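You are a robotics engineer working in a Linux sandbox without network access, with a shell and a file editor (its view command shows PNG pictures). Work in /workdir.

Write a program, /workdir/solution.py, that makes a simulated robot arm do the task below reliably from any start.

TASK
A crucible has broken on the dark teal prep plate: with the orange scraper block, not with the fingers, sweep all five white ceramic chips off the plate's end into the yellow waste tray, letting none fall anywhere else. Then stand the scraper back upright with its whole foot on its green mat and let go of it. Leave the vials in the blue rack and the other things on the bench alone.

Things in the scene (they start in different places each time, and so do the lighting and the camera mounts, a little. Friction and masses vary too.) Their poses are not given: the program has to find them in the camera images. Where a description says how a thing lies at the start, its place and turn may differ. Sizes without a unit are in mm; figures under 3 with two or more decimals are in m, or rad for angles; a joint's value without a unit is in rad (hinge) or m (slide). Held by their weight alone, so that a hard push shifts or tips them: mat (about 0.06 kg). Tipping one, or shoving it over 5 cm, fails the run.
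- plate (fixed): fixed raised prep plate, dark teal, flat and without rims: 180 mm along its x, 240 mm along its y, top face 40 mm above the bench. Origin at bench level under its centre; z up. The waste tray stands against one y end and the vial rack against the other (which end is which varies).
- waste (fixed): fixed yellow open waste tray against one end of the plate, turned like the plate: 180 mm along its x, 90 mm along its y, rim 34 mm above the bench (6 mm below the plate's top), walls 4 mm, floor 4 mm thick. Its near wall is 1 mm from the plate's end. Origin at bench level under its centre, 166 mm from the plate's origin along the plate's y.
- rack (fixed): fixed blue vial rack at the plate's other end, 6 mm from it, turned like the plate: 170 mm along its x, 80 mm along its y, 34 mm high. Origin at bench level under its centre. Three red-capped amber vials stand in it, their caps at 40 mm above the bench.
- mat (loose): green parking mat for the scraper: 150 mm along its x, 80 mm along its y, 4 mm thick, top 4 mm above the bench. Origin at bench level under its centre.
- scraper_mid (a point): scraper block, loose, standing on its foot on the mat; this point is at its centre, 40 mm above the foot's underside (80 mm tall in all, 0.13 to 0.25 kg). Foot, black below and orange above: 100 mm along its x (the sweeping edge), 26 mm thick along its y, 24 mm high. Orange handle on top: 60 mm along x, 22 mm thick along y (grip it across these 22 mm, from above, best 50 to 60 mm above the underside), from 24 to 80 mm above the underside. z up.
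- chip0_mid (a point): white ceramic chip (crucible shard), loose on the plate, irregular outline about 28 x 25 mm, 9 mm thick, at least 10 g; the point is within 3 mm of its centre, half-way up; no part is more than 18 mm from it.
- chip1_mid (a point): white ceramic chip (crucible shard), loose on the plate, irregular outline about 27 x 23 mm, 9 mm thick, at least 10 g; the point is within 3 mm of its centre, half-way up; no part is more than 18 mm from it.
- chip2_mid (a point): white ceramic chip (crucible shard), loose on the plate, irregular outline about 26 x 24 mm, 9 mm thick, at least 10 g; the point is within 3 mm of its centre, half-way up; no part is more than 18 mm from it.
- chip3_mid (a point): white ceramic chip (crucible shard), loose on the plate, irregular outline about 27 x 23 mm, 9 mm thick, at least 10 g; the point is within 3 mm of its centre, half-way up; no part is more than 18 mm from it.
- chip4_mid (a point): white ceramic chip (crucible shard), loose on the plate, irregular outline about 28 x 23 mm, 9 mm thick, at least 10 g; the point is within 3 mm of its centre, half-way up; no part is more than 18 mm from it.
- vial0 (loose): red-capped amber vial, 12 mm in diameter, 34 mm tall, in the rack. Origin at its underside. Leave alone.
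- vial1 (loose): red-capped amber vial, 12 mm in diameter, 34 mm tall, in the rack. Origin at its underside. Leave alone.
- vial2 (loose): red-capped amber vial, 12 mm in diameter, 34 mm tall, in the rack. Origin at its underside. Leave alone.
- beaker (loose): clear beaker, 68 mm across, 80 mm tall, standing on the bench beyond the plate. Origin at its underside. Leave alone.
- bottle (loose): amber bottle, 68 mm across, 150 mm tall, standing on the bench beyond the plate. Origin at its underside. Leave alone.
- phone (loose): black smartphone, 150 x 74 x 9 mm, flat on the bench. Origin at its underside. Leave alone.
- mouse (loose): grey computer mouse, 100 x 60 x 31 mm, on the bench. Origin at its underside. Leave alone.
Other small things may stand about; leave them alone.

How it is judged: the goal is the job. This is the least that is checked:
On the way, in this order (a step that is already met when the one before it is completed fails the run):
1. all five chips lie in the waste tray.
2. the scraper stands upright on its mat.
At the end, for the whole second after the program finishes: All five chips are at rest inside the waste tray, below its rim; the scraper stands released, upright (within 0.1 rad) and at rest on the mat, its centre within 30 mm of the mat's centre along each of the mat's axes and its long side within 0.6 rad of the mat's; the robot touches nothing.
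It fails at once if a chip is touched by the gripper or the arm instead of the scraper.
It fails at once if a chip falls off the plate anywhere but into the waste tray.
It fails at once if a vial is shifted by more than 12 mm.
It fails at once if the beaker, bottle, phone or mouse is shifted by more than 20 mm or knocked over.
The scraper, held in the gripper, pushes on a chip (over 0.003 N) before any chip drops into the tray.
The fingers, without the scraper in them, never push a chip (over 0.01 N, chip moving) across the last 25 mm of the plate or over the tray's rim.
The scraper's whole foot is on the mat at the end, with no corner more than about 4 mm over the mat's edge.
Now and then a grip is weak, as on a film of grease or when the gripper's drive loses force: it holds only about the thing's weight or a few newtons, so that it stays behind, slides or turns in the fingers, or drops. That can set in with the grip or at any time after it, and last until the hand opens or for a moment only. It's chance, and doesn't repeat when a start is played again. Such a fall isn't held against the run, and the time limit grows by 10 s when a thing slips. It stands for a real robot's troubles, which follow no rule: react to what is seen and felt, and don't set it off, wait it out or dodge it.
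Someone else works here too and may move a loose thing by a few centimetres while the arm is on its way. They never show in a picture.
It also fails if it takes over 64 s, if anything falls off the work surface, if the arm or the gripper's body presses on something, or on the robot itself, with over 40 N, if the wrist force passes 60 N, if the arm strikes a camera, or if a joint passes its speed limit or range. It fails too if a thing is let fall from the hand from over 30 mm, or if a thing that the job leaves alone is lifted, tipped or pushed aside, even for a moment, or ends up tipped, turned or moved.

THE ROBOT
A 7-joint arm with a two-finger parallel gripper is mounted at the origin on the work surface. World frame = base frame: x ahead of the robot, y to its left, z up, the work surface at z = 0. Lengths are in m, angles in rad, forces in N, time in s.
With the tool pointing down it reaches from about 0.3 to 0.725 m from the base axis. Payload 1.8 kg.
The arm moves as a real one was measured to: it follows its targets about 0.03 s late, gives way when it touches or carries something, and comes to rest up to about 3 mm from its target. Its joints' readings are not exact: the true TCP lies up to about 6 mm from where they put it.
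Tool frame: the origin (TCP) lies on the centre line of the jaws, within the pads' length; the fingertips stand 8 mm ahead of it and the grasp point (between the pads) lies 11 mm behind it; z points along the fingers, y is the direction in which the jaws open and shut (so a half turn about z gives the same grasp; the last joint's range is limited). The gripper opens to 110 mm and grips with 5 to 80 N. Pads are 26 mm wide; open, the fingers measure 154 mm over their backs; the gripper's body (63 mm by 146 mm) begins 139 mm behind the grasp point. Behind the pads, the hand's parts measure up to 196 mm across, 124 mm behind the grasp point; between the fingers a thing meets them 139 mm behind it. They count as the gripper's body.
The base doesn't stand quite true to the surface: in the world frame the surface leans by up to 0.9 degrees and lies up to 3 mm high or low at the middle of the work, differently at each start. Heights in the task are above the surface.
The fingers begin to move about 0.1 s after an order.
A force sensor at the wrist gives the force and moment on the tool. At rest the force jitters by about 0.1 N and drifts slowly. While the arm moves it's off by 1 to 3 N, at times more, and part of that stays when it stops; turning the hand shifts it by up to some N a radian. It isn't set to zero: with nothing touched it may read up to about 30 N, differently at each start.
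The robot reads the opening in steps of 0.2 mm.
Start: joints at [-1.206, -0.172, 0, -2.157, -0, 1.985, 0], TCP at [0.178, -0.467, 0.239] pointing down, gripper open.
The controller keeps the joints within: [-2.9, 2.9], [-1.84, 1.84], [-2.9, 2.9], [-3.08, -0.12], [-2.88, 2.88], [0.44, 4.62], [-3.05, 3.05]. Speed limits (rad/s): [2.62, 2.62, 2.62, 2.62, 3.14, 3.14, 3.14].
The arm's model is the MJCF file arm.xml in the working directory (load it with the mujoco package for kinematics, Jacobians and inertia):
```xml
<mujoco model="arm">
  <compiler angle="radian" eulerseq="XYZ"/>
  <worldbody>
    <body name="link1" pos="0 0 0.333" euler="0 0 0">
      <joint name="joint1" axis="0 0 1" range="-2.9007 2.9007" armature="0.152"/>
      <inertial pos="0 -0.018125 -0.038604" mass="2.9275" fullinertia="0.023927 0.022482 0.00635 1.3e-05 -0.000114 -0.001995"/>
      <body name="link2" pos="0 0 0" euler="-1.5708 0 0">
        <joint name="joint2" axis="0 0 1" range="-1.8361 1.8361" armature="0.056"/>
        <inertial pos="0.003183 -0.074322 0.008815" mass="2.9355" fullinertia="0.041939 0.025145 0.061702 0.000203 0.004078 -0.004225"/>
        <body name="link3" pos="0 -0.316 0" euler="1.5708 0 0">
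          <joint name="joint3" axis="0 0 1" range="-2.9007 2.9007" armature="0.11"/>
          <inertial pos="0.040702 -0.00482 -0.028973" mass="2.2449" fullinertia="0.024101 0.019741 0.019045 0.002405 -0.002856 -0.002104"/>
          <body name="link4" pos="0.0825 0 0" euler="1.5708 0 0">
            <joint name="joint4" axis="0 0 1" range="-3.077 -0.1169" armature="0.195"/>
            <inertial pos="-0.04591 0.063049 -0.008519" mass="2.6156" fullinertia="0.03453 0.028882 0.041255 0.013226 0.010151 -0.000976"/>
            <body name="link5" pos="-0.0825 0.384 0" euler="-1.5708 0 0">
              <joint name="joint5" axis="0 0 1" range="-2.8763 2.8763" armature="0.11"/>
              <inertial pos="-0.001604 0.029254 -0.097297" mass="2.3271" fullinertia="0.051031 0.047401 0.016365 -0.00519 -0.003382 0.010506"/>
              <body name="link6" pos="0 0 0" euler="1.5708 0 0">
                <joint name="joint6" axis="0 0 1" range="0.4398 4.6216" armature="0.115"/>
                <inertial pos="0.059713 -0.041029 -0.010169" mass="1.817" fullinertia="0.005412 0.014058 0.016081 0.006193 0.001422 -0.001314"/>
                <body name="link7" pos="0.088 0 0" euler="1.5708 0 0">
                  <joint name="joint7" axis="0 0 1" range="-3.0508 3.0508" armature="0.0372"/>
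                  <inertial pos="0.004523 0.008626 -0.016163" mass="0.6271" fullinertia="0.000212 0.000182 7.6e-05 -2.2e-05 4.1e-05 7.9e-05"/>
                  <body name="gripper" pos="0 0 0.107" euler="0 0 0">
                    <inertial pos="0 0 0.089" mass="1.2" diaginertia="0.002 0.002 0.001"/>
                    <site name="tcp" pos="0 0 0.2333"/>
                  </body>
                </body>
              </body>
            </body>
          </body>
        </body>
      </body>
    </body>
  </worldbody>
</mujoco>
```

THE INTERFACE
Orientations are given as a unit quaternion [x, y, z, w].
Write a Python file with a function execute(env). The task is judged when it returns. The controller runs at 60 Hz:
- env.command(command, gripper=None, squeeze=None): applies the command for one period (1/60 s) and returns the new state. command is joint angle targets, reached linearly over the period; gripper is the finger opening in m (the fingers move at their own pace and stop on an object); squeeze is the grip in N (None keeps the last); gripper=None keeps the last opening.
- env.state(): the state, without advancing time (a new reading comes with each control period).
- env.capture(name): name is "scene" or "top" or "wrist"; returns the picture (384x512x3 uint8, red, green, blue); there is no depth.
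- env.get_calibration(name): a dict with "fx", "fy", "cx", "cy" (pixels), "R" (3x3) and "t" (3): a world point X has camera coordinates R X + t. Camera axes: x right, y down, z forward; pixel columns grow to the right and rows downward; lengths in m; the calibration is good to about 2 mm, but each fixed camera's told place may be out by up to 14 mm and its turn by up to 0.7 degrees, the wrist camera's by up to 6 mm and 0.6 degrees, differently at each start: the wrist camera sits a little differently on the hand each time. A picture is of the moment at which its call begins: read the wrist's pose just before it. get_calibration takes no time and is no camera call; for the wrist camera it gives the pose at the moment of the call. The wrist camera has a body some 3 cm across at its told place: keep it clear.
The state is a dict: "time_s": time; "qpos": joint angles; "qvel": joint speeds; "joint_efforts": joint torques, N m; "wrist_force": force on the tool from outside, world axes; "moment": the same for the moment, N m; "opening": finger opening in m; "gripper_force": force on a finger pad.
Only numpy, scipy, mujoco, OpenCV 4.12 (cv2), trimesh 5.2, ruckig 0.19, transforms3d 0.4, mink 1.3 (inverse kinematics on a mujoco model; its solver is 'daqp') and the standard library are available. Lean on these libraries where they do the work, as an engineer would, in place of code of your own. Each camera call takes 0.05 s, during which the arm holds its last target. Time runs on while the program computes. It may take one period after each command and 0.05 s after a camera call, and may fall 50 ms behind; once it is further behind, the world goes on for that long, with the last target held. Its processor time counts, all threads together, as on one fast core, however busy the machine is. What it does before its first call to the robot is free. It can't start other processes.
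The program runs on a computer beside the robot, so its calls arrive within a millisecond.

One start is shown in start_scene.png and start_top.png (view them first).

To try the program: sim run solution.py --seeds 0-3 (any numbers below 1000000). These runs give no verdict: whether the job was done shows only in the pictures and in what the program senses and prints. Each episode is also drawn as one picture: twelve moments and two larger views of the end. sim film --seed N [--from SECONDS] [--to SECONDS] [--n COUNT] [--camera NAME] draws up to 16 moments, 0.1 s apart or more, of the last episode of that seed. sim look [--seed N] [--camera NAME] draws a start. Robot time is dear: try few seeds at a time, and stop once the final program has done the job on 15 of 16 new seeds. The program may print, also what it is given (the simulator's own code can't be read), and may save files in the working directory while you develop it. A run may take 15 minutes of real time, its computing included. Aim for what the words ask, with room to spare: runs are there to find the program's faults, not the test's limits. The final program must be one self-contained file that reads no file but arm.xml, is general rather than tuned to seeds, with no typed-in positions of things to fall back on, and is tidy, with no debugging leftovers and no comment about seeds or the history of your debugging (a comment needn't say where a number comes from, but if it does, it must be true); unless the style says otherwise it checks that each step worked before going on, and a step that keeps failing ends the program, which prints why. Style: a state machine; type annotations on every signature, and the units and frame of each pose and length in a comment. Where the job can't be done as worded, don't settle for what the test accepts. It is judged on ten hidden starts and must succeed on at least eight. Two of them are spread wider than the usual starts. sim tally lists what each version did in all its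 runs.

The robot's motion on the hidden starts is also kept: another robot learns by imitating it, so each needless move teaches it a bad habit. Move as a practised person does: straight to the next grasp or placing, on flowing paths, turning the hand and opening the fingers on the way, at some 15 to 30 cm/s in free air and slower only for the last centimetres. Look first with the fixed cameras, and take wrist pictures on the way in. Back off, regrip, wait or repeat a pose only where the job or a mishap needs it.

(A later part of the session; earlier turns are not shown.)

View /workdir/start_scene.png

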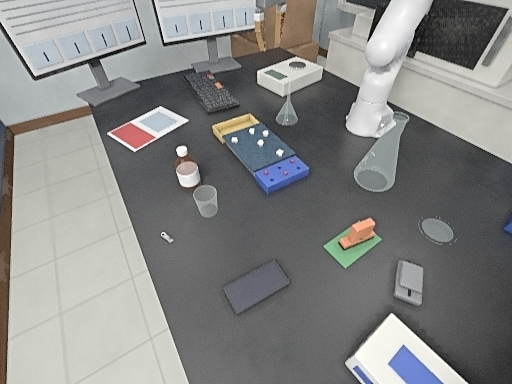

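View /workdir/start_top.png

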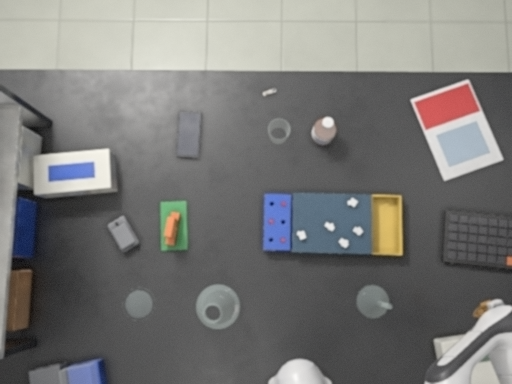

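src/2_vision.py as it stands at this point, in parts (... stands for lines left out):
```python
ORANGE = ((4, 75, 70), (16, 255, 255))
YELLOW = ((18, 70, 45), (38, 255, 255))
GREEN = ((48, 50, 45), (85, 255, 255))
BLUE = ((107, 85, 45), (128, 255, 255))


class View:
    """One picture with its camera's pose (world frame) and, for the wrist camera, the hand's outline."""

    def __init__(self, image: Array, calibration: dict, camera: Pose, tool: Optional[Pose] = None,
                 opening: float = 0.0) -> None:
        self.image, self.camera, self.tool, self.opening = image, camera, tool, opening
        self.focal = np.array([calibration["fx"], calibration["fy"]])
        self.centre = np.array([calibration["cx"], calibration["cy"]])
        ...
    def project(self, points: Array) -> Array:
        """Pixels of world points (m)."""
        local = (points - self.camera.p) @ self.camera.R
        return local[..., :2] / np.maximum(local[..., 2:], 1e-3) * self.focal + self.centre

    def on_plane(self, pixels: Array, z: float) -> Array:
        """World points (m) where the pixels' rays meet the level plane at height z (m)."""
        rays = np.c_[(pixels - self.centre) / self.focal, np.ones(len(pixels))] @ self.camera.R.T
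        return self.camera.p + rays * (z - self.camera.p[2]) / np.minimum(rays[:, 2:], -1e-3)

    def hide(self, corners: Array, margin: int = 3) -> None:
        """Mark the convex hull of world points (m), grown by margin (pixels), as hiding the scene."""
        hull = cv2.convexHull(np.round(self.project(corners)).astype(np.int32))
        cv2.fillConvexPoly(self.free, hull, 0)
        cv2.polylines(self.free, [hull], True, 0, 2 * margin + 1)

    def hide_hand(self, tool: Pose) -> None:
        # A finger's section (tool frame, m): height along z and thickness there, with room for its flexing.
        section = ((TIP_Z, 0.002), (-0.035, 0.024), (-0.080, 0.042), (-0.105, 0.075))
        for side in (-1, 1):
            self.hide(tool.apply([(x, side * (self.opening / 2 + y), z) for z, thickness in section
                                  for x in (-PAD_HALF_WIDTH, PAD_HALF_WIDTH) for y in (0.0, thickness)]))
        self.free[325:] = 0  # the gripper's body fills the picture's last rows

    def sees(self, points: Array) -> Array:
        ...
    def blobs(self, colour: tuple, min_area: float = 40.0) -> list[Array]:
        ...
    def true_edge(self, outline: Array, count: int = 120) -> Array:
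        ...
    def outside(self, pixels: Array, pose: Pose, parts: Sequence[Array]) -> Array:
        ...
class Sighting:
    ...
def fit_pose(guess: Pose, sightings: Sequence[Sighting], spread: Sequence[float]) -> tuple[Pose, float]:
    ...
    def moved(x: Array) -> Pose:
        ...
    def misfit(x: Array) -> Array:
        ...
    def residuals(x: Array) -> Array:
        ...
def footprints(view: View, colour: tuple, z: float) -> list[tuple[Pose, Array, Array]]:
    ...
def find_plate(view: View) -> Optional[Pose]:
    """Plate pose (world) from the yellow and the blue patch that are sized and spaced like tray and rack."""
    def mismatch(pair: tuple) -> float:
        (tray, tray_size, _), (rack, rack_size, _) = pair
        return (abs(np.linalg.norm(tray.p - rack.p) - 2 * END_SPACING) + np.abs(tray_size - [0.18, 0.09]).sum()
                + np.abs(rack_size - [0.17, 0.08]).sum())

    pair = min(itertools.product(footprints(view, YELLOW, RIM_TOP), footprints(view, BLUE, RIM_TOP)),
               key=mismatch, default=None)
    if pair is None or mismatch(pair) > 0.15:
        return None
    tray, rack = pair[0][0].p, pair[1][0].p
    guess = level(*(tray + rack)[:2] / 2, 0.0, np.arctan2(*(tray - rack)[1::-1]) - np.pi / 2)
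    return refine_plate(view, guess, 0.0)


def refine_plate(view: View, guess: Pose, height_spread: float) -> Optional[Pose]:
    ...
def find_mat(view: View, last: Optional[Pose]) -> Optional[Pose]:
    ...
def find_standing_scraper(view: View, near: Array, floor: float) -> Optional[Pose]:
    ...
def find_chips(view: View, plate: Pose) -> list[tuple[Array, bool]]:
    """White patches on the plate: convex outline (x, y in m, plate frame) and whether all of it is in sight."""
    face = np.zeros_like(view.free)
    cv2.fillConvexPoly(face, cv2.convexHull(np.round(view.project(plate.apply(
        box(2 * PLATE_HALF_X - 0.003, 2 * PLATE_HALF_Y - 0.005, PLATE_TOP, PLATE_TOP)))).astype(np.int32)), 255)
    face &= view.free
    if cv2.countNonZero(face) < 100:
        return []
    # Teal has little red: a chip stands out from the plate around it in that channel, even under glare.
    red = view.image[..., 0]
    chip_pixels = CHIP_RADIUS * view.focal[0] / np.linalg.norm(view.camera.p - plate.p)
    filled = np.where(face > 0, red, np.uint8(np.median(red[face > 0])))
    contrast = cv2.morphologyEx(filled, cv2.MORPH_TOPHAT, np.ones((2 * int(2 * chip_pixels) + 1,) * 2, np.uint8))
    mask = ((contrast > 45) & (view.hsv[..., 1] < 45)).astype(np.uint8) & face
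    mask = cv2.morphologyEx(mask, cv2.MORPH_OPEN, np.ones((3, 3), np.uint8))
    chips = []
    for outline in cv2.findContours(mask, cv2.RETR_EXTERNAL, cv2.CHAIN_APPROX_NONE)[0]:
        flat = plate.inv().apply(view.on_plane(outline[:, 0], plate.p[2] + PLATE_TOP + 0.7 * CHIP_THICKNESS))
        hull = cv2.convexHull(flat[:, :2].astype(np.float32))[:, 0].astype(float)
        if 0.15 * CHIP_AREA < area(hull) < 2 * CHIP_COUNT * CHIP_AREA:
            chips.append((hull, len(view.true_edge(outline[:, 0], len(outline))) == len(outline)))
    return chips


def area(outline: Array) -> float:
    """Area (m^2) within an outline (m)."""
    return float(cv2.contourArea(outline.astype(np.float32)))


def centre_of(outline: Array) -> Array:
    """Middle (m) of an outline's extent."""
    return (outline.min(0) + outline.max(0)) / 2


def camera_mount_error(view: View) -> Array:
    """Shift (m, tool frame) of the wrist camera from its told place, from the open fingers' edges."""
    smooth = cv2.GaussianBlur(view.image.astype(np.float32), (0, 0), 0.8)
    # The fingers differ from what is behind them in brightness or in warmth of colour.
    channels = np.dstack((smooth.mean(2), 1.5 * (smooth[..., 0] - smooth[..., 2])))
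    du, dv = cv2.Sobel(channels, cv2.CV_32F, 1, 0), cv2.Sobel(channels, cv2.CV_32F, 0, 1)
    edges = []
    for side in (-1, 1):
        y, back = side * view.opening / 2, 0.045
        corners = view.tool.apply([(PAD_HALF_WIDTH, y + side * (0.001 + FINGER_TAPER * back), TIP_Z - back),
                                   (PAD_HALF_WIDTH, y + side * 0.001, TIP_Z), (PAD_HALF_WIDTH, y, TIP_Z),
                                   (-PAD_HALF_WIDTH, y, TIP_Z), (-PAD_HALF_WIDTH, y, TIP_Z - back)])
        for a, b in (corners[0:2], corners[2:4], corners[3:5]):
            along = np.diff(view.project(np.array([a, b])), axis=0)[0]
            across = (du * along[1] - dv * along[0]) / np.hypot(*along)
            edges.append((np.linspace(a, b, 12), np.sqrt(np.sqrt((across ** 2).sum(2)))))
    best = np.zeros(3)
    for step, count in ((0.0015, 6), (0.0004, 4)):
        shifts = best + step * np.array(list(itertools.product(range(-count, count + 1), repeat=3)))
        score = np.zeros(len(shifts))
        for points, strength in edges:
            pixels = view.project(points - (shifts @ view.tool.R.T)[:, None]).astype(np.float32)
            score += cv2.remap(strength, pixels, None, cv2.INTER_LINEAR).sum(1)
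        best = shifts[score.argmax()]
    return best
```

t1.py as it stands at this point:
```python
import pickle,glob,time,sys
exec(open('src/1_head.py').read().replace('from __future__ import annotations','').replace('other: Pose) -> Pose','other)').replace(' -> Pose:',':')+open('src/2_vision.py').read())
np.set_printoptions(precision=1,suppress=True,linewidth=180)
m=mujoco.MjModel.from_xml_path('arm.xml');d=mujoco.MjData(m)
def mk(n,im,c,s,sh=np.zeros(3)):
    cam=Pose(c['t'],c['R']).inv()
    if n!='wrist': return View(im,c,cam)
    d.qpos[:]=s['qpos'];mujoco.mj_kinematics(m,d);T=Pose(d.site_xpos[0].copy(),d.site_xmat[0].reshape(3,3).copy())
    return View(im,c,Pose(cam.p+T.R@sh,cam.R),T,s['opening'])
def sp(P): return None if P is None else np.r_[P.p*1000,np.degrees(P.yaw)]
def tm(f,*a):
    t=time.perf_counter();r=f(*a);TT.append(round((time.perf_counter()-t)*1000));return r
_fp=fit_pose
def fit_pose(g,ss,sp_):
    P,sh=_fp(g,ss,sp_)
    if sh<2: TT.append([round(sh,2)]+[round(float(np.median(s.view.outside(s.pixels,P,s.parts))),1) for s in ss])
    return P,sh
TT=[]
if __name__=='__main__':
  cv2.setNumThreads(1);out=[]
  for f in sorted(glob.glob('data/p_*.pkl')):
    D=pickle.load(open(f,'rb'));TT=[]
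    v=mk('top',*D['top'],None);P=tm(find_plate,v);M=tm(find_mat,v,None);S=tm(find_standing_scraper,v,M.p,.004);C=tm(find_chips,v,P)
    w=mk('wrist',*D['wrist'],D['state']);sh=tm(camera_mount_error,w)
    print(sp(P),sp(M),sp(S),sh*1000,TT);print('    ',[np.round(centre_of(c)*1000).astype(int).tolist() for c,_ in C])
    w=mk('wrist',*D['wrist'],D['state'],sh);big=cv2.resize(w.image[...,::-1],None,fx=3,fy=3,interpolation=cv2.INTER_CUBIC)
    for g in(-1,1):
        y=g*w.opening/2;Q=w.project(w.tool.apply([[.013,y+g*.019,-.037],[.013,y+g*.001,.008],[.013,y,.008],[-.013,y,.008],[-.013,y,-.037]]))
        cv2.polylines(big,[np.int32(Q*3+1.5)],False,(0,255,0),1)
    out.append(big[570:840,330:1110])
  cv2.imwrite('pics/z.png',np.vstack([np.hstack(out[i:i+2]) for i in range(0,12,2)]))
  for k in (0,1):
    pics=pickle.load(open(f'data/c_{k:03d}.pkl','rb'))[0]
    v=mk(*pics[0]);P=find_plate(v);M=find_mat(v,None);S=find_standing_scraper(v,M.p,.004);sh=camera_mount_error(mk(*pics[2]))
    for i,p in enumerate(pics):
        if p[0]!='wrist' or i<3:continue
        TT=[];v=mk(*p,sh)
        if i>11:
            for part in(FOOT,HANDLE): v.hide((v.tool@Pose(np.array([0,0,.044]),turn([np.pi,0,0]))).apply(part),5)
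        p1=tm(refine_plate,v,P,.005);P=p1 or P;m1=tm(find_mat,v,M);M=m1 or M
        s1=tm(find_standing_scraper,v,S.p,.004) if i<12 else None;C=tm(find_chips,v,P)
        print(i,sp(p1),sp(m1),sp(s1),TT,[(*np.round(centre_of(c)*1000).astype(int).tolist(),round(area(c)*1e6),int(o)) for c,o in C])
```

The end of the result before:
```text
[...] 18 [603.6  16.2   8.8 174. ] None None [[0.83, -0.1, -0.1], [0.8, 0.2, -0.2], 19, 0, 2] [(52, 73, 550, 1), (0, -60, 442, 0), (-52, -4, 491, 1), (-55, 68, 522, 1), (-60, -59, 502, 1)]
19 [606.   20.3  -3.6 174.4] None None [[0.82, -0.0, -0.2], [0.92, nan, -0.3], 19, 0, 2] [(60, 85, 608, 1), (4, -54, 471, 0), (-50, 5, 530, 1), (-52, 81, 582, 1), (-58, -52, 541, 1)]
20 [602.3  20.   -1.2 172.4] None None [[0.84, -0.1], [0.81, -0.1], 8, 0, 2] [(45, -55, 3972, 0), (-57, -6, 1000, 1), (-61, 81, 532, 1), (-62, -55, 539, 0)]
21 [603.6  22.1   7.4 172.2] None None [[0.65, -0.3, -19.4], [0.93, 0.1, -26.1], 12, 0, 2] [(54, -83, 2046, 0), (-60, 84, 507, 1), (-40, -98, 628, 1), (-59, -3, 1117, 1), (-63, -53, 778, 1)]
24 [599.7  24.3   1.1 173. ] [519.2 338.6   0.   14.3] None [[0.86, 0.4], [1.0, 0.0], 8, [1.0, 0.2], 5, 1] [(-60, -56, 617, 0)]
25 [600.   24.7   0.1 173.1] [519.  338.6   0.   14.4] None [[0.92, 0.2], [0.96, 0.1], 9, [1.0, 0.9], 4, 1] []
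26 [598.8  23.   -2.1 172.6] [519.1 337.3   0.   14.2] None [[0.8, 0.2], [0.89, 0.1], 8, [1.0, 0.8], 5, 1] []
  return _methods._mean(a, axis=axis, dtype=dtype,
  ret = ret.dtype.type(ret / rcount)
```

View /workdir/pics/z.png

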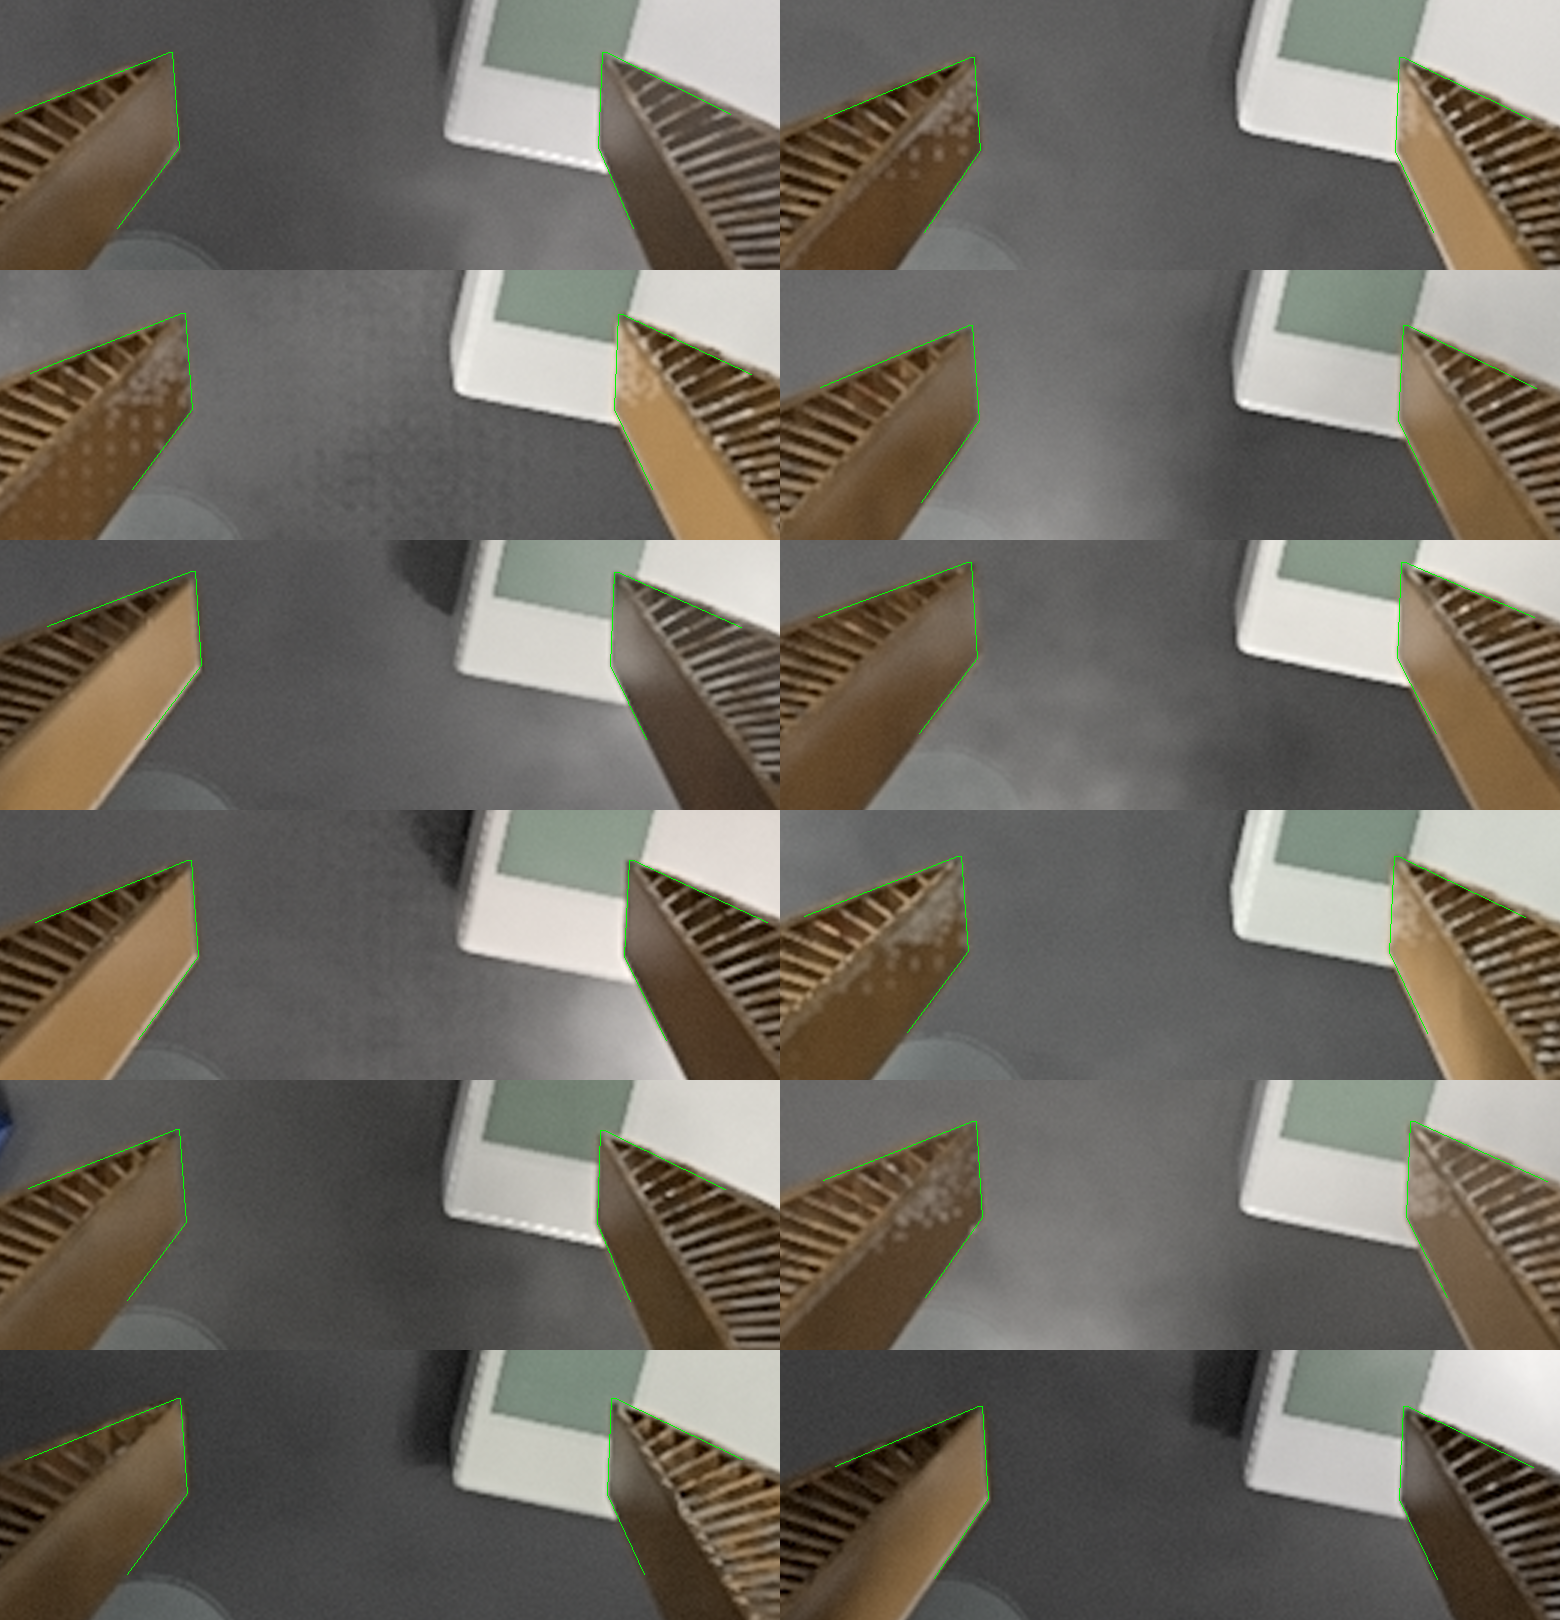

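```bash
cd /workdir; cat > t2.py <<'E'
from t1 import *
out=[]
for k,ii in ((0,(4,15,17)),(1,(4,11,20))):
    pics=pickle.load(open(f'data/c_{k:03d}.pkl','rb'))[0]
    v=mk(*pics[0]);P=find_plate(v);sh=camera_mount_error(mk(*pics[2]))
    for i in ii:
        v=mk(*pics[i],sh);P=refine_plate(v,P,.005) or P
        big=cv2.resize(v.image[...,::-1],None,fx=2,fy=2,interpolation=cv2.INTER_CUBIC)
        parts=[(P,PLATE),(P,TRAY),(P,RACK)]
        if i==11: parts+=[(level(.5108,.326,0,.37),b) for b in ORANGE_PARTS]
        for Q,b in parts: cv2.polylines(big,[cv2.convexHull(np.int32(v.project(Q.apply(b))*2+1))],True,(0,0,255),1)
        for col in (YELLOW,BLUE,ORANGE):
            for b in v.blobs(col): big[b[:,1]*2,b[:,0]*2]=(0,255,0)
        out.append(big[:660])
cv2.imwrite('pics/z.png',np.hstack([np.vstack(out[:3]),np.vstack(out[3:])]))
E
python t2.py 2>/dev/null
```

View /workdir/pics/z.png

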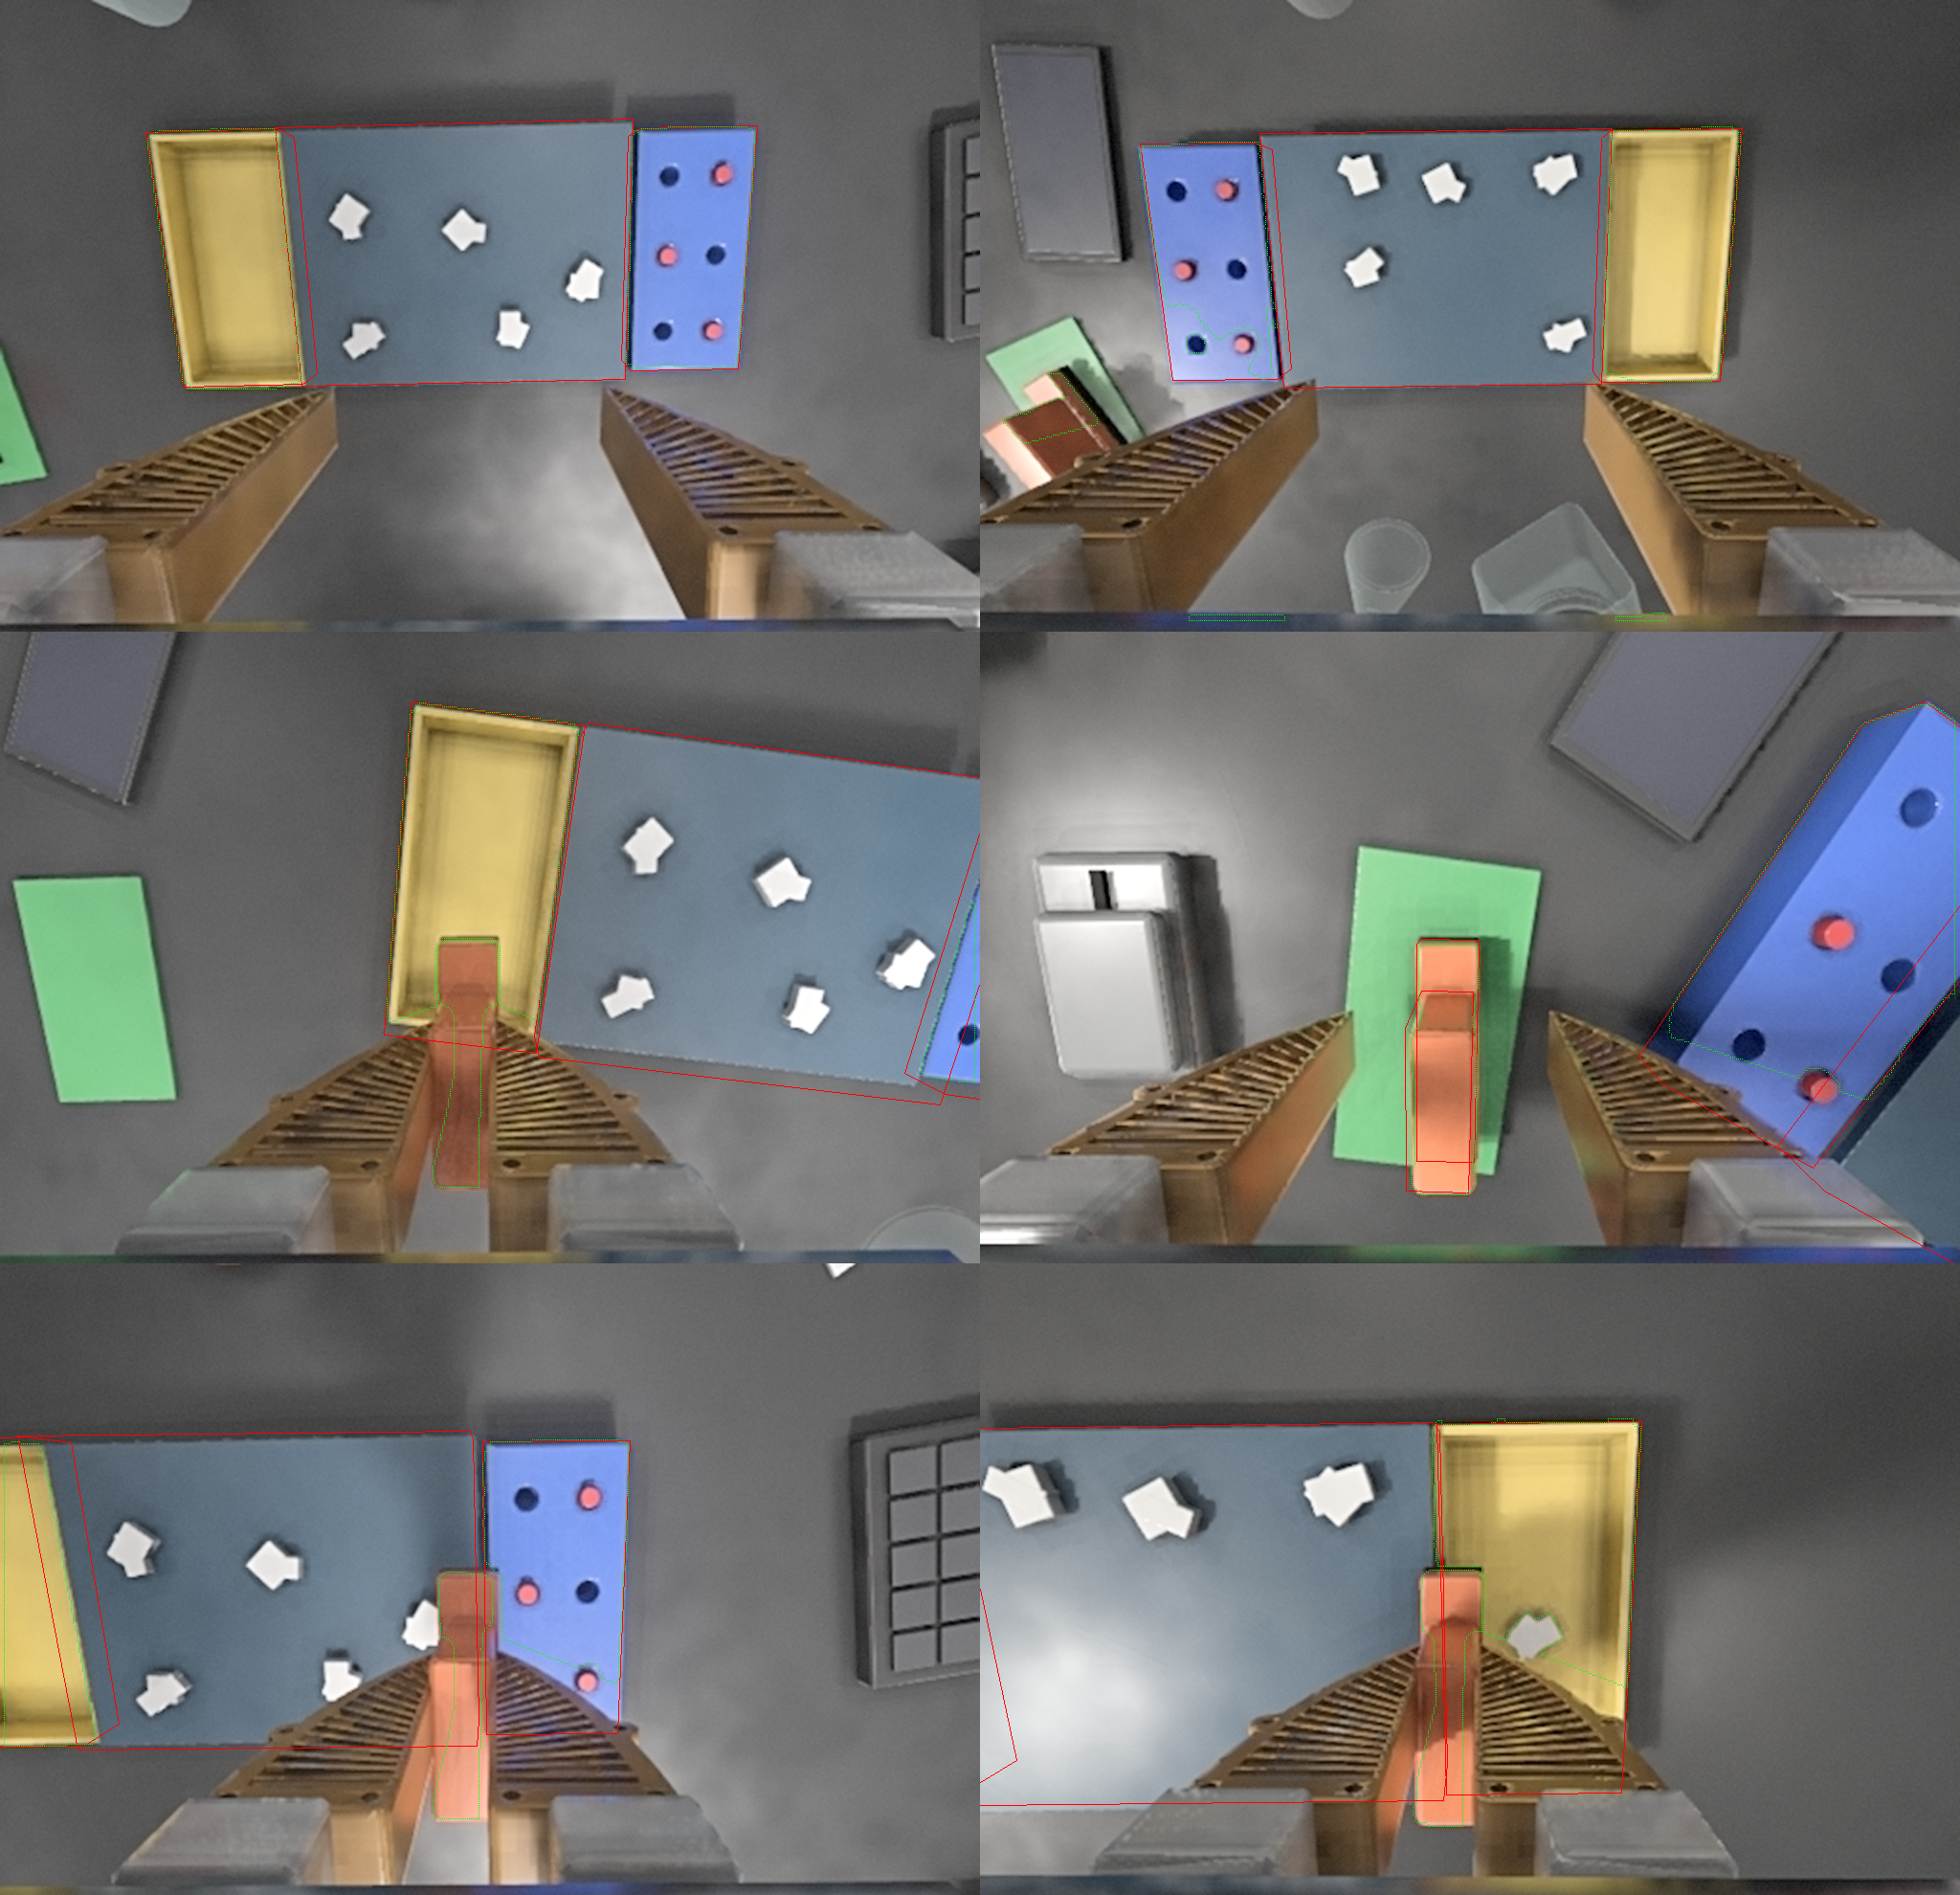

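```bash
cd /workdir; cat > src/2_vision.py <<'E'

# -------------------------------------------------------------------- vision

@dataclass(frozen=True)
class Colour:
    """HSV bounds (OpenCV's scales) to find a colour, and red, green, blue weights that rise into it at its edge."""
    low: tuple[int, int, int]
    high: tuple[int, int, int]
    weights: tuple[float, float, float]


ORANGE = Colour((3, 55, 50), (15, 255, 255), (1.0, -1.5, 0.5))
YELLOW = Colour((18, 70, 45), (38, 255, 255), (0.5, 0.5, -1.0))
GREEN = Colour((48, 35, 45), (85, 255, 255), (-0.7, 1.0, -0.3))
BLUE = Colour((107, 85, 45), (128, 255, 255), (0.0, -1.0, 1.0))
TEAL = Colour((95, 45, 40), (106, 255, 255), (-1.0, 0.3, 0.7))


@dataclass(frozen=True)
class Part:
    """A convex part of a thing, and the other parts that may cover its outline (corners in m, the thing's frame)."""
    corners: Array
    colour: Colour
    covered_by: tuple[Array, ...] = ()


PLATE_MODEL = (Part(TRAY, YELLOW, (PLATE,)), Part(RACK, BLUE, (PLATE,)), Part(PLATE[1::2], TEAL))
MAT_MODEL = (Part(MAT, GREEN),)
SCRAPER_MODEL = (Part(ORANGE_FOOT, ORANGE, (HANDLE,)), Part(HANDLE, ORANGE, (ORANGE_FOOT,)))


class View:
    """One picture with its camera's pose (world frame) and, for the wrist camera, the hand's outline."""

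    def __init__(self, image: Array, calibration: dict, camera: Pose, tool: Optional[Pose] = None,
                 opening: float = 0.0) -> None:
        self.image, self.camera, self.tool, self.opening = image, camera, tool, opening
        self.focal = np.array([calibration["fx"], calibration["fy"]])
        self.centre = np.array([calibration["cx"], calibration["cy"]])
        self.hsv = cv2.cvtColor(image, cv2.COLOR_RGB2HSV)
        self.free = np.zeros(image.shape[:2], np.uint8)  # 255 where the scene is not hidden
        self.free[2:-2, 2:-2] = 255
        if tool is not None:
            self.hide_hand(tool)

    def project(self, points: Array) -> Array:
        """Pixels of world points (m)."""
        local = (points - self.camera.p) @ self.camera.R
        return local[..., :2] / np.maximum(local[..., 2:], 1e-3) * self.focal + self.centre

    def on_plane(self, pixels: Array, z: float) -> Array:
        """World points (m) where the pixels' rays meet the level plane at height z (m)."""
        rays = np.c_[(pixels - self.centre) / self.focal, np.ones(len(pixels))] @ self.camera.R.T
        return self.camera.p + rays * (z - self.camera.p[2]) / np.minimum(rays[:, 2:], -1e-3)

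    def silhouette(self, corners: Array) -> Array:
        """Convex hull (whole pixels) of world points (m)."""
        return cv2.convexHull(np.round(self.project(corners)).astype(np.int32))

    def hide(self, corners: Array, margin: int = 2) -> None:
        """Mark the convex hull of world points (m), grown by margin (pixels), as hiding the scene."""
        hull = self.silhouette(corners)
        cv2.fillConvexPoly(self.free, hull, 0)
        cv2.polylines(self.free, [hull], True, 0, 2 * margin + 1)

    def hide_hand(self, tool: Pose) -> None:
        # A finger's sections (tool frame, m): place along z and thickness there, with room for its flexing.
        sections = ((TIP_Z, 0.002), (-0.035, 0.024), (-0.082, 0.044), (-0.084, 0.062), (-0.125, 0.062))
        for side in (-1, 1):
            for piece in zip(sections, sections[1:]):
                self.hide(tool.apply([(x, side * (self.opening / 2 + y), z) for z, thickness in piece
                                      for x in (-PAD_HALF_WIDTH, PAD_HALF_WIDTH) for y in (0.0, thickness)]))
        self.free[312:] = 0  # the gripper's body fills the picture's last rows

    def free_at(self, pixels: Array) -> Array:
        """For each pixel, whether it is in the picture and not hidden."""
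        index = np.clip(np.round(pixels), 0, np.array(self.free.shape[::-1]) - 1).astype(int)
        return self.free[index[..., 1], index[..., 0]] > 0

    def blobs(self, colour: Colour) -> list[Array]:
        """Outlines (pixels) of a colour's patches, largest first."""
        mask = cv2.inRange(self.hsv, colour.low, colour.high) & self.free
        mask = cv2.morphologyEx(mask, cv2.MORPH_OPEN, np.ones((3, 3), np.uint8))
        outlines = cv2.findContours(mask, cv2.RETR_EXTERNAL, cv2.CHAIN_APPROX_NONE)[0]
        return [c[:, 0] for c in sorted(outlines, key=cv2.contourArea, reverse=True) if cv2.contourArea(c) > 40]

    def sides(self, pose: Pose, corners: Array) -> tuple[Array, Array, Array]:
        """Silhouette of a convex part at a world pose: its corners (m, part frame), their pixels, outward normals."""
        pixels = self.project(pose.apply(corners))
        order = cv2.convexHull(pixels.astype(np.float32), returnPoints=False)[:, 0]
        along = np.roll(pixels[order], -1, axis=0) - pixels[order]
        return corners[order], pixels[order], along[:, ::-1] * [1, -1] / (np.hypot(*along.T)[:, None] + 1e-9)

    def edges(self, pose: Pose, part: Part, reach: int) -> tuple[Array, Array, Array, Array]:
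        """Search reach pixels to either side of a part's silhouette (at a world pose) for its colour's edge.

        For each unhidden sample: its point (m, part frame), normal, the edge's pixel, and whether one was found.
        """
        corners, pixels, normals = self.sides(pose, part.corners)
        counts = np.minimum(np.hypot(*(np.roll(pixels, -1, axis=0) - pixels).T) / 4, 30).astype(int)
        side = np.repeat(np.arange(len(corners)), counts)
        share = np.concatenate([np.arange(1, n + 1) / (n + 1) for n in counts])[:, None]
        points = corners[side] * (1 - share) + np.roll(corners, -1, axis=0)[side] * share
        normals, at = normals[side], self.project(pose.apply(points))
        keep = self.free_at(at) & self.free_at(at + 2 * normals) & self.free_at(at - 2 * normals)
        for cover in part.covered_by:
            _, hull, outward = self.sides(pose, cover)
            keep &= (at @ outward.T - (hull * outward).sum(1)).max(1) > 0.5
        points, normals, at = points[keep], normals[keep], at[keep]
        if not len(at):
            return points, normals, at, keep[keep]
        steps = np.arange(-reach - 2, reach + 3)
        lines = at[:, None] + steps[:, None] * normals[:, None]
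        rgb = cv2.remap(self.image, lines.astype(np.float32), None, cv2.INTER_LINEAR).astype(float)
        purity = rgb @ part.colour.weights / (rgb.max(2) + 100)
        fall = (purity[:, :-2] - purity[:, 2:]) * self.free_at(lines[:, 1:-1])
        rows, peak = np.arange(len(at)), fall[:, 1:-1].argmax(1) + 1
        before, top, after = (fall[rows, peak + k] for k in (-1, 0, 1))
        offset = peak - reach - 1 + np.clip((after - before) / (2 * (2 * top - before - after) + 1e-6), -1, 1)
        return points, normals, at + offset[:, None] * normals, top > 0.03


def fit_pose(views: Sequence[View], model: Sequence[Part], guess: Pose, spread: Sequence[float],
             reaches: Sequence[int] = (12, 6, 3)) -> tuple[Pose, float]:
    """World pose that lays a model's outline on the pictures' edges, and the share of the outline that matches.

    spread: how far the guess may be out along its own x, y, z (m) and about them (rad).
    reaches: how far to search for edges in each round (pixels).
    """
    def moved(x: Array) -> Pose:
        return guess @ Pose(x[:3] * spread[:3], turn(x[3:] * spread[3:]))

    def misfit(x: Array) -> Array:
        pose = moved(x)
        return np.concatenate([((view.project(pose.apply(points[found])) - edge[found]) * normals[found]).sum(1)
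                               for view, points, normals, edge, found in samples])

    x, share = np.zeros(6), 0.0
    for reach in reaches:
        samples = [(view, *view.edges(moved(x), part, reach)) for view in views for part in model]
        error = misfit(x)
        if len(error) < 12:
            return guess, 0.0
        jacobian = np.array([(misfit(x + 0.01 * axis) - error) / 0.01 for axis in np.eye(6)]).T
        step = np.zeros(6)
        # Reweighted least squares; neighbouring samples share their errors, so each counts for little.
        for scale in np.geomspace(reach, max(reach / 6, 0.8), 5):
            weighted = jacobian.T * 0.15 / (1 + ((error + jacobian @ step) / scale) ** 2)
            step = -np.linalg.solve(weighted @ jacobian + np.eye(6), weighted @ error + x)
        x = x + step
        share = np.sum(np.abs(misfit(x)) < 1.5) / sum(len(sample[-1]) for sample in samples)
    return moved(x), float(share)


def footprints(view: View, colour: Colour, z: float) -> list[tuple[Pose, Array]]:
    """A colour's patches within the arm's reach, laid on the plane at height z (m), largest first.

    Each as a world pose with x along its length, and (length, width) in m.
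    """
    found = []
    for outline in view.blobs(colour):
        (x, y), size, degrees = cv2.minAreaRect(view.on_plane(outline, z)[:, :2].astype(np.float32))
        if 0.22 < np.hypot(x, y) < 0.85:
            yaw = np.radians(degrees) + (np.pi / 2 if size[0] < size[1] else 0.0)
            found.append((level(x, y, z, yaw), np.sort(size)[::-1]))
    return found


def find_plate(view: View) -> Optional[Pose]:
    """Plate pose (world) from the yellow and the blue patch that are sized and spaced like tray and rack."""
    def mismatch(pair: tuple) -> float:
        (tray, tray_size), (rack, rack_size) = pair
        return (abs(np.linalg.norm(tray.p - rack.p) - 2 * END_SPACING) + np.abs(tray_size - [0.18, 0.09]).sum()
                + np.abs(rack_size - [0.17, 0.08]).sum())

    pair = min(itertools.product(footprints(view, YELLOW, RIM_TOP), footprints(view, BLUE, RIM_TOP)),
               key=mismatch, default=None)
    if pair is None or mismatch(pair) > 0.25:
        return None
    tray, rack = pair[0][0].p, pair[1][0].p
    guess = level(*(tray + rack)[:2] / 2, 0.0, np.arctan2(*(tray - rack)[1::-1]) - np.pi / 2)
    pose, share = fit_pose([view], PLATE_MODEL, guess, (0.02, 0.02, 0.002, 0.001, 0.001, 0.1), (8, 4, 3))
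    return pose if share > 0.4 else None


def find_mat(view: View, last: Optional[Pose]) -> Optional[Pose]:
    """Mat pose (world), searched for around where it was last seen, if it was."""
    floor = last.p[2] if last else 0.0
    patches = [(np.abs(size - [0.15, 0.08]).sum(), pose.at_height(floor))
               for pose, size in footprints(view, GREEN, floor + MAT_TOP)
               if last is None or np.linalg.norm(pose.p - last.p) < 0.12]
    guesses = [pose for mismatch, pose in sorted(patches, key=lambda patch: patch[0])[:1] if mismatch < 0.07]
    fits = [fit_pose([view], MAT_MODEL, guess, (0.015, 0.015, 0.002, 0.001, 0.001, 0.15))
            for guess in guesses + ([last] if last else [])]
    pose, share = max(fits, key=lambda fit: fit[1], default=(None, 0.0))
    return pose if share > 0.5 else None


def find_standing_scraper(view: View, last: Pose) -> Optional[Pose]:
    """Pose (world) of the upright scraper within some centimetres of its last pose, on the same floor."""
    guesses = [pose.at_height(last.p[2]) for pose, size in footprints(view, ORANGE, last.p[2] + SCRAPER_MID[2])
               if np.linalg.norm(pose.p[:2] - last.p[:2]) < 0.10 and size[0] > 0.04][:1]
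    if view.tool is None:
        return guesses[0] if guesses else None  # too few pixels for a closer fit
    fits = [fit_pose([view], SCRAPER_MODEL, guess, (0.015, 0.015, 0.003, 0.005, 0.005, 0.2))
            for guess in guesses + [last]]
    pose, share = max(fits, key=lambda fit: fit[1])
    return pose if share > 0.6 else None


def find_chips(view: View, plate: Pose) -> list[tuple[Array, bool]]:
    """White patches on the plate: convex outline (x, y in m, plate frame) and whether all of it is in sight.

    Glare bright enough to swallow a chip is marked as hidden in the view.
    """
    face = np.zeros_like(view.free)
    cv2.fillConvexPoly(face, view.silhouette(plate.apply(PLATE[1::2] * [0.99, 0.985, 1])), 255)
    face &= view.free
    if cv2.countNonZero(face) < 100:
        return []
    # Teal has little red: in that channel a chip is a bright patch with a sharp outline, glare a soft one.
    red = view.image[..., 0]
    width = int(4 * CHIP_RADIUS * view.focal[0] / (view.camera.p[2] - plate.p[2] - PLATE_TOP)) | 1
    behind = cv2.morphologyEx(red, cv2.MORPH_OPEN, np.ones((width, width), np.uint8))
    bright = cv2.inRange(cv2.subtract(red, behind), 45, 255) & cv2.inRange(view.hsv, (0, 0, 130), (180, 45, 255))
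    kernel = np.ones((3, 3), np.uint8)
    bright = cv2.morphologyEx(bright & face, cv2.MORPH_OPEN, kernel)
    sharp = cv2.morphologyEx(red, cv2.MORPH_GRADIENT, kernel) > 30
    inner = cv2.erode(view.free, kernel)
    chips = []
    for outline in cv2.findContours(bright, cv2.RETR_EXTERNAL, cv2.CHAIN_APPROX_NONE)[0]:
        columns, rows = outline[:, 0].T
        in_sight = inner[rows, columns] > 0
        if np.sum(sharp[rows, columns] & in_sight) <= 0.7 * np.sum(in_sight):
            cv2.drawContours(view.free, [outline], 0, 0, cv2.FILLED)
            continue
        height = plate.p[2] + PLATE_TOP
        height += PLATE_TOP + CHIP_THICKNESS - plate.inv().apply(view.on_plane(outline[:1, 0], height))[0, 2]
        flat = plate.inv().apply(view.on_plane(outline[:, 0], height))
        hull = cv2.convexHull(flat[:, :2].astype(np.float32))[:, 0].astype(float)
        if (0.4 if in_sight.all() else 0.15) * CHIP_AREA < area(hull) < 2 * CHIP_COUNT * CHIP_AREA:
            chips.append((hull, bool(in_sight.all())))
    view.free[behind > 170] = 0
    return chips


def area(outline: Array) -> float:
    """Area (m^2) within an outline (m)."""
    return float(cv2.contourArea(outline.astype(np.float32)))


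def centre_of(outline: Array) -> Array:
    """Middle (m) of an outline's extent."""
    return (outline.min(0) + outline.max(0)) / 2


def camera_mount_error(view: View) -> Array:
    """Shift (m, tool frame) of the wrist camera from its told place, from the open fingers' edges."""
    smooth = cv2.GaussianBlur(view.image.astype(np.float32), (0, 0), 0.8)
    # The fingers differ from what is behind them in brightness or in warmth of colour.
    channels = cv2.transform(smooth, np.array([[1 / 3, 1 / 3, 1 / 3], [1.5, 0.0, -1.5]]))
    du, dv = cv2.Sobel(channels, cv2.CV_32F, 1, 0), cv2.Sobel(channels, cv2.CV_32F, 0, 1)
    edges = []
    for side in (-1, 1):
        y, back = side * view.opening / 2, 0.045
        corners = view.tool.apply([(PAD_HALF_WIDTH, y + side * (0.001 + FINGER_TAPER * back), TIP_Z - back),
                                   (PAD_HALF_WIDTH, y + side * 0.001, TIP_Z), (PAD_HALF_WIDTH, y, TIP_Z),
                                   (-PAD_HALF_WIDTH, y, TIP_Z), (-PAD_HALF_WIDTH, y, TIP_Z - back)])
        for ends in (corners[0:2], corners[2:4], corners[3:5]):
            along = np.diff(view.project(ends), axis=0)[0]
            across = du * float(along[1] / np.hypot(*along)) - dv * float(along[0] / np.hypot(*along))
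            edges.append((np.linspace(*ends, 12), np.sqrt(np.hypot(across[..., 0], across[..., 1]))))
    best = np.zeros(3)
    for step, count in ((0.0015, 6), (0.0004, 4)):
        shifts = best + step * np.array(list(itertools.product(range(-count, count + 1), repeat=3)))
        score = np.zeros(len(shifts))
        for points, strength in edges:
            pixels = view.project(points - (shifts @ view.tool.R.T)[:, None]).astype(np.float32)
            score += cv2.remap(strength, pixels, None, cv2.INTER_LINEAR).sum(1)
        best = shifts[score.argmax()]
    return best

E
sed -i 's/^ORANGE_PARTS = .*/ORANGE_FOOT = box(2 * FOOT_HALF_X, 2 * FOOT_HALF_Y, 0.012, FOOT_TOP)/' src/1_head.py
cat > t1.py <<'E'
import pickle,glob,time,sys
open('vis_tmp.py','w').write(open('src/1_head.py').read()+open('src/2_vision.py').read())
import vis_tmp
from vis_tmp import *
np.set_printoptions(precision=1,suppress=True,linewidth=180)
m=mujoco.MjModel.from_xml_path('arm.xml');d=mujoco.MjData(m)
def mk(n,im,c,s,sh=np.zeros(3)):
    cam=Pose(c['t'],c['R']).inv()
    if n!='wrist': return View(im,c,cam)
    d.qpos[:]=s['qpos'];mujoco.mj_kinematics(m,d);T=Pose(d.site_xpos[0].copy(),d.site_xmat[0].reshape(3,3).copy())
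    return View(im,c,Pose(cam.p+T.R@sh,cam.R),T,s['opening'])
def sp(P): return None if P is None else np.r_[P.p*1000,np.degrees(Rotation.from_matrix(P.R).as_euler('ZYX'))]
TT=[]
def tm(f,*a):
    t=time.perf_counter();r=f(*a);TT.append(round((time.perf_counter()-t)*1000));return r
_fp=fit_pose
def fp(*a):
    P,sh=_fp(*a);TT.append(round(sh,2));return P,sh
vis_tmp.fit_pose=fp
if __name__=='__main__':
  cv2.setNumThreads(1);out=[]
  for f in sorted(glob.glob('data/p_*.pkl')):
    D=pickle.load(open(f,'rb'));TT=[]
    v=mk('top',*D['top'],None);P=tm(find_plate,v);M=tm(find_mat,v,None);S=tm(find_standing_scraper,v,M.raised(.004));C=tm(find_chips,v,P)
    w=mk('wrist',*D['wrist'],D['state']);sh=tm(camera_mount_error,w)
    print(sp(P)[:4],sp(M)[:4],sp(S)[:4],sh*1000,TT);print('    ',[np.round(centre_of(c)*1000).astype(int).tolist() for c,_ in C])
  for k in (0,1):
    pics=pickle.load(open(f'data/c_{k:03d}.pkl','rb'))[0]
    v=mk(*pics[0]);P=find_plate(v);M=find_mat(v,None);S=find_standing_scraper(v,M.raised(.004));sh=camera_mount_error(mk(*pics[2]))
    for i,p in enumerate(pics):
        if p[0]!='wrist' or i<4:continue
        TT=[];v=mk(*p,sh);s1=None
        if i>11:
            g=v.tool@Pose(np.array([0,0,.044]),turn([np.pi,0,0]));s1,_=fp([v],SCRAPER_MODEL,g,(.006,.002,.006,.003,.02,.01),(8,4,3))
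            for part in(FOOT,HANDLE): v.hide(s1.apply(part),3)
            s1=g.inv()@s1
        if i==4: P=find_plate(v)
        p1,shr=tm(fp,[v],PLATE_MODEL,P,(.004,.004,.004,.006,.006,.01),(8,4,3))
        if i==4 or 14<i<22: P=p1
        m1=tm(find_mat,v,M);M=m1 or M
        if i<12: s1=tm(find_standing_scraper,v,S);S=s1 or S
        C=tm(find_chips,v,p1)
        print(i,sp(p1),sp(m1) if m1 is None else sp(m1)[:4],sp(s1),TT,'\n        ',[(*np.round(centre_of(c)*1000).astype(int).tolist(),round(area(c)*1e6),int(o)) for c,o in C])
E
python t1.py
```

```text
Traceback (most recent call last):
  File "/workdir/t1.py", line 24, in <module>
    v=mk('top',*D['top'],None);P=tm(find_plate,v);M=tm(find_mat,v,None);S=tm(find_standing_scraper,v,M.raised(.004));C=tm(find_chips,v,P)
                                                                                                     ^^^^^^^^
AttributeError: 'NoneType' object has no attribute 'raised'
```

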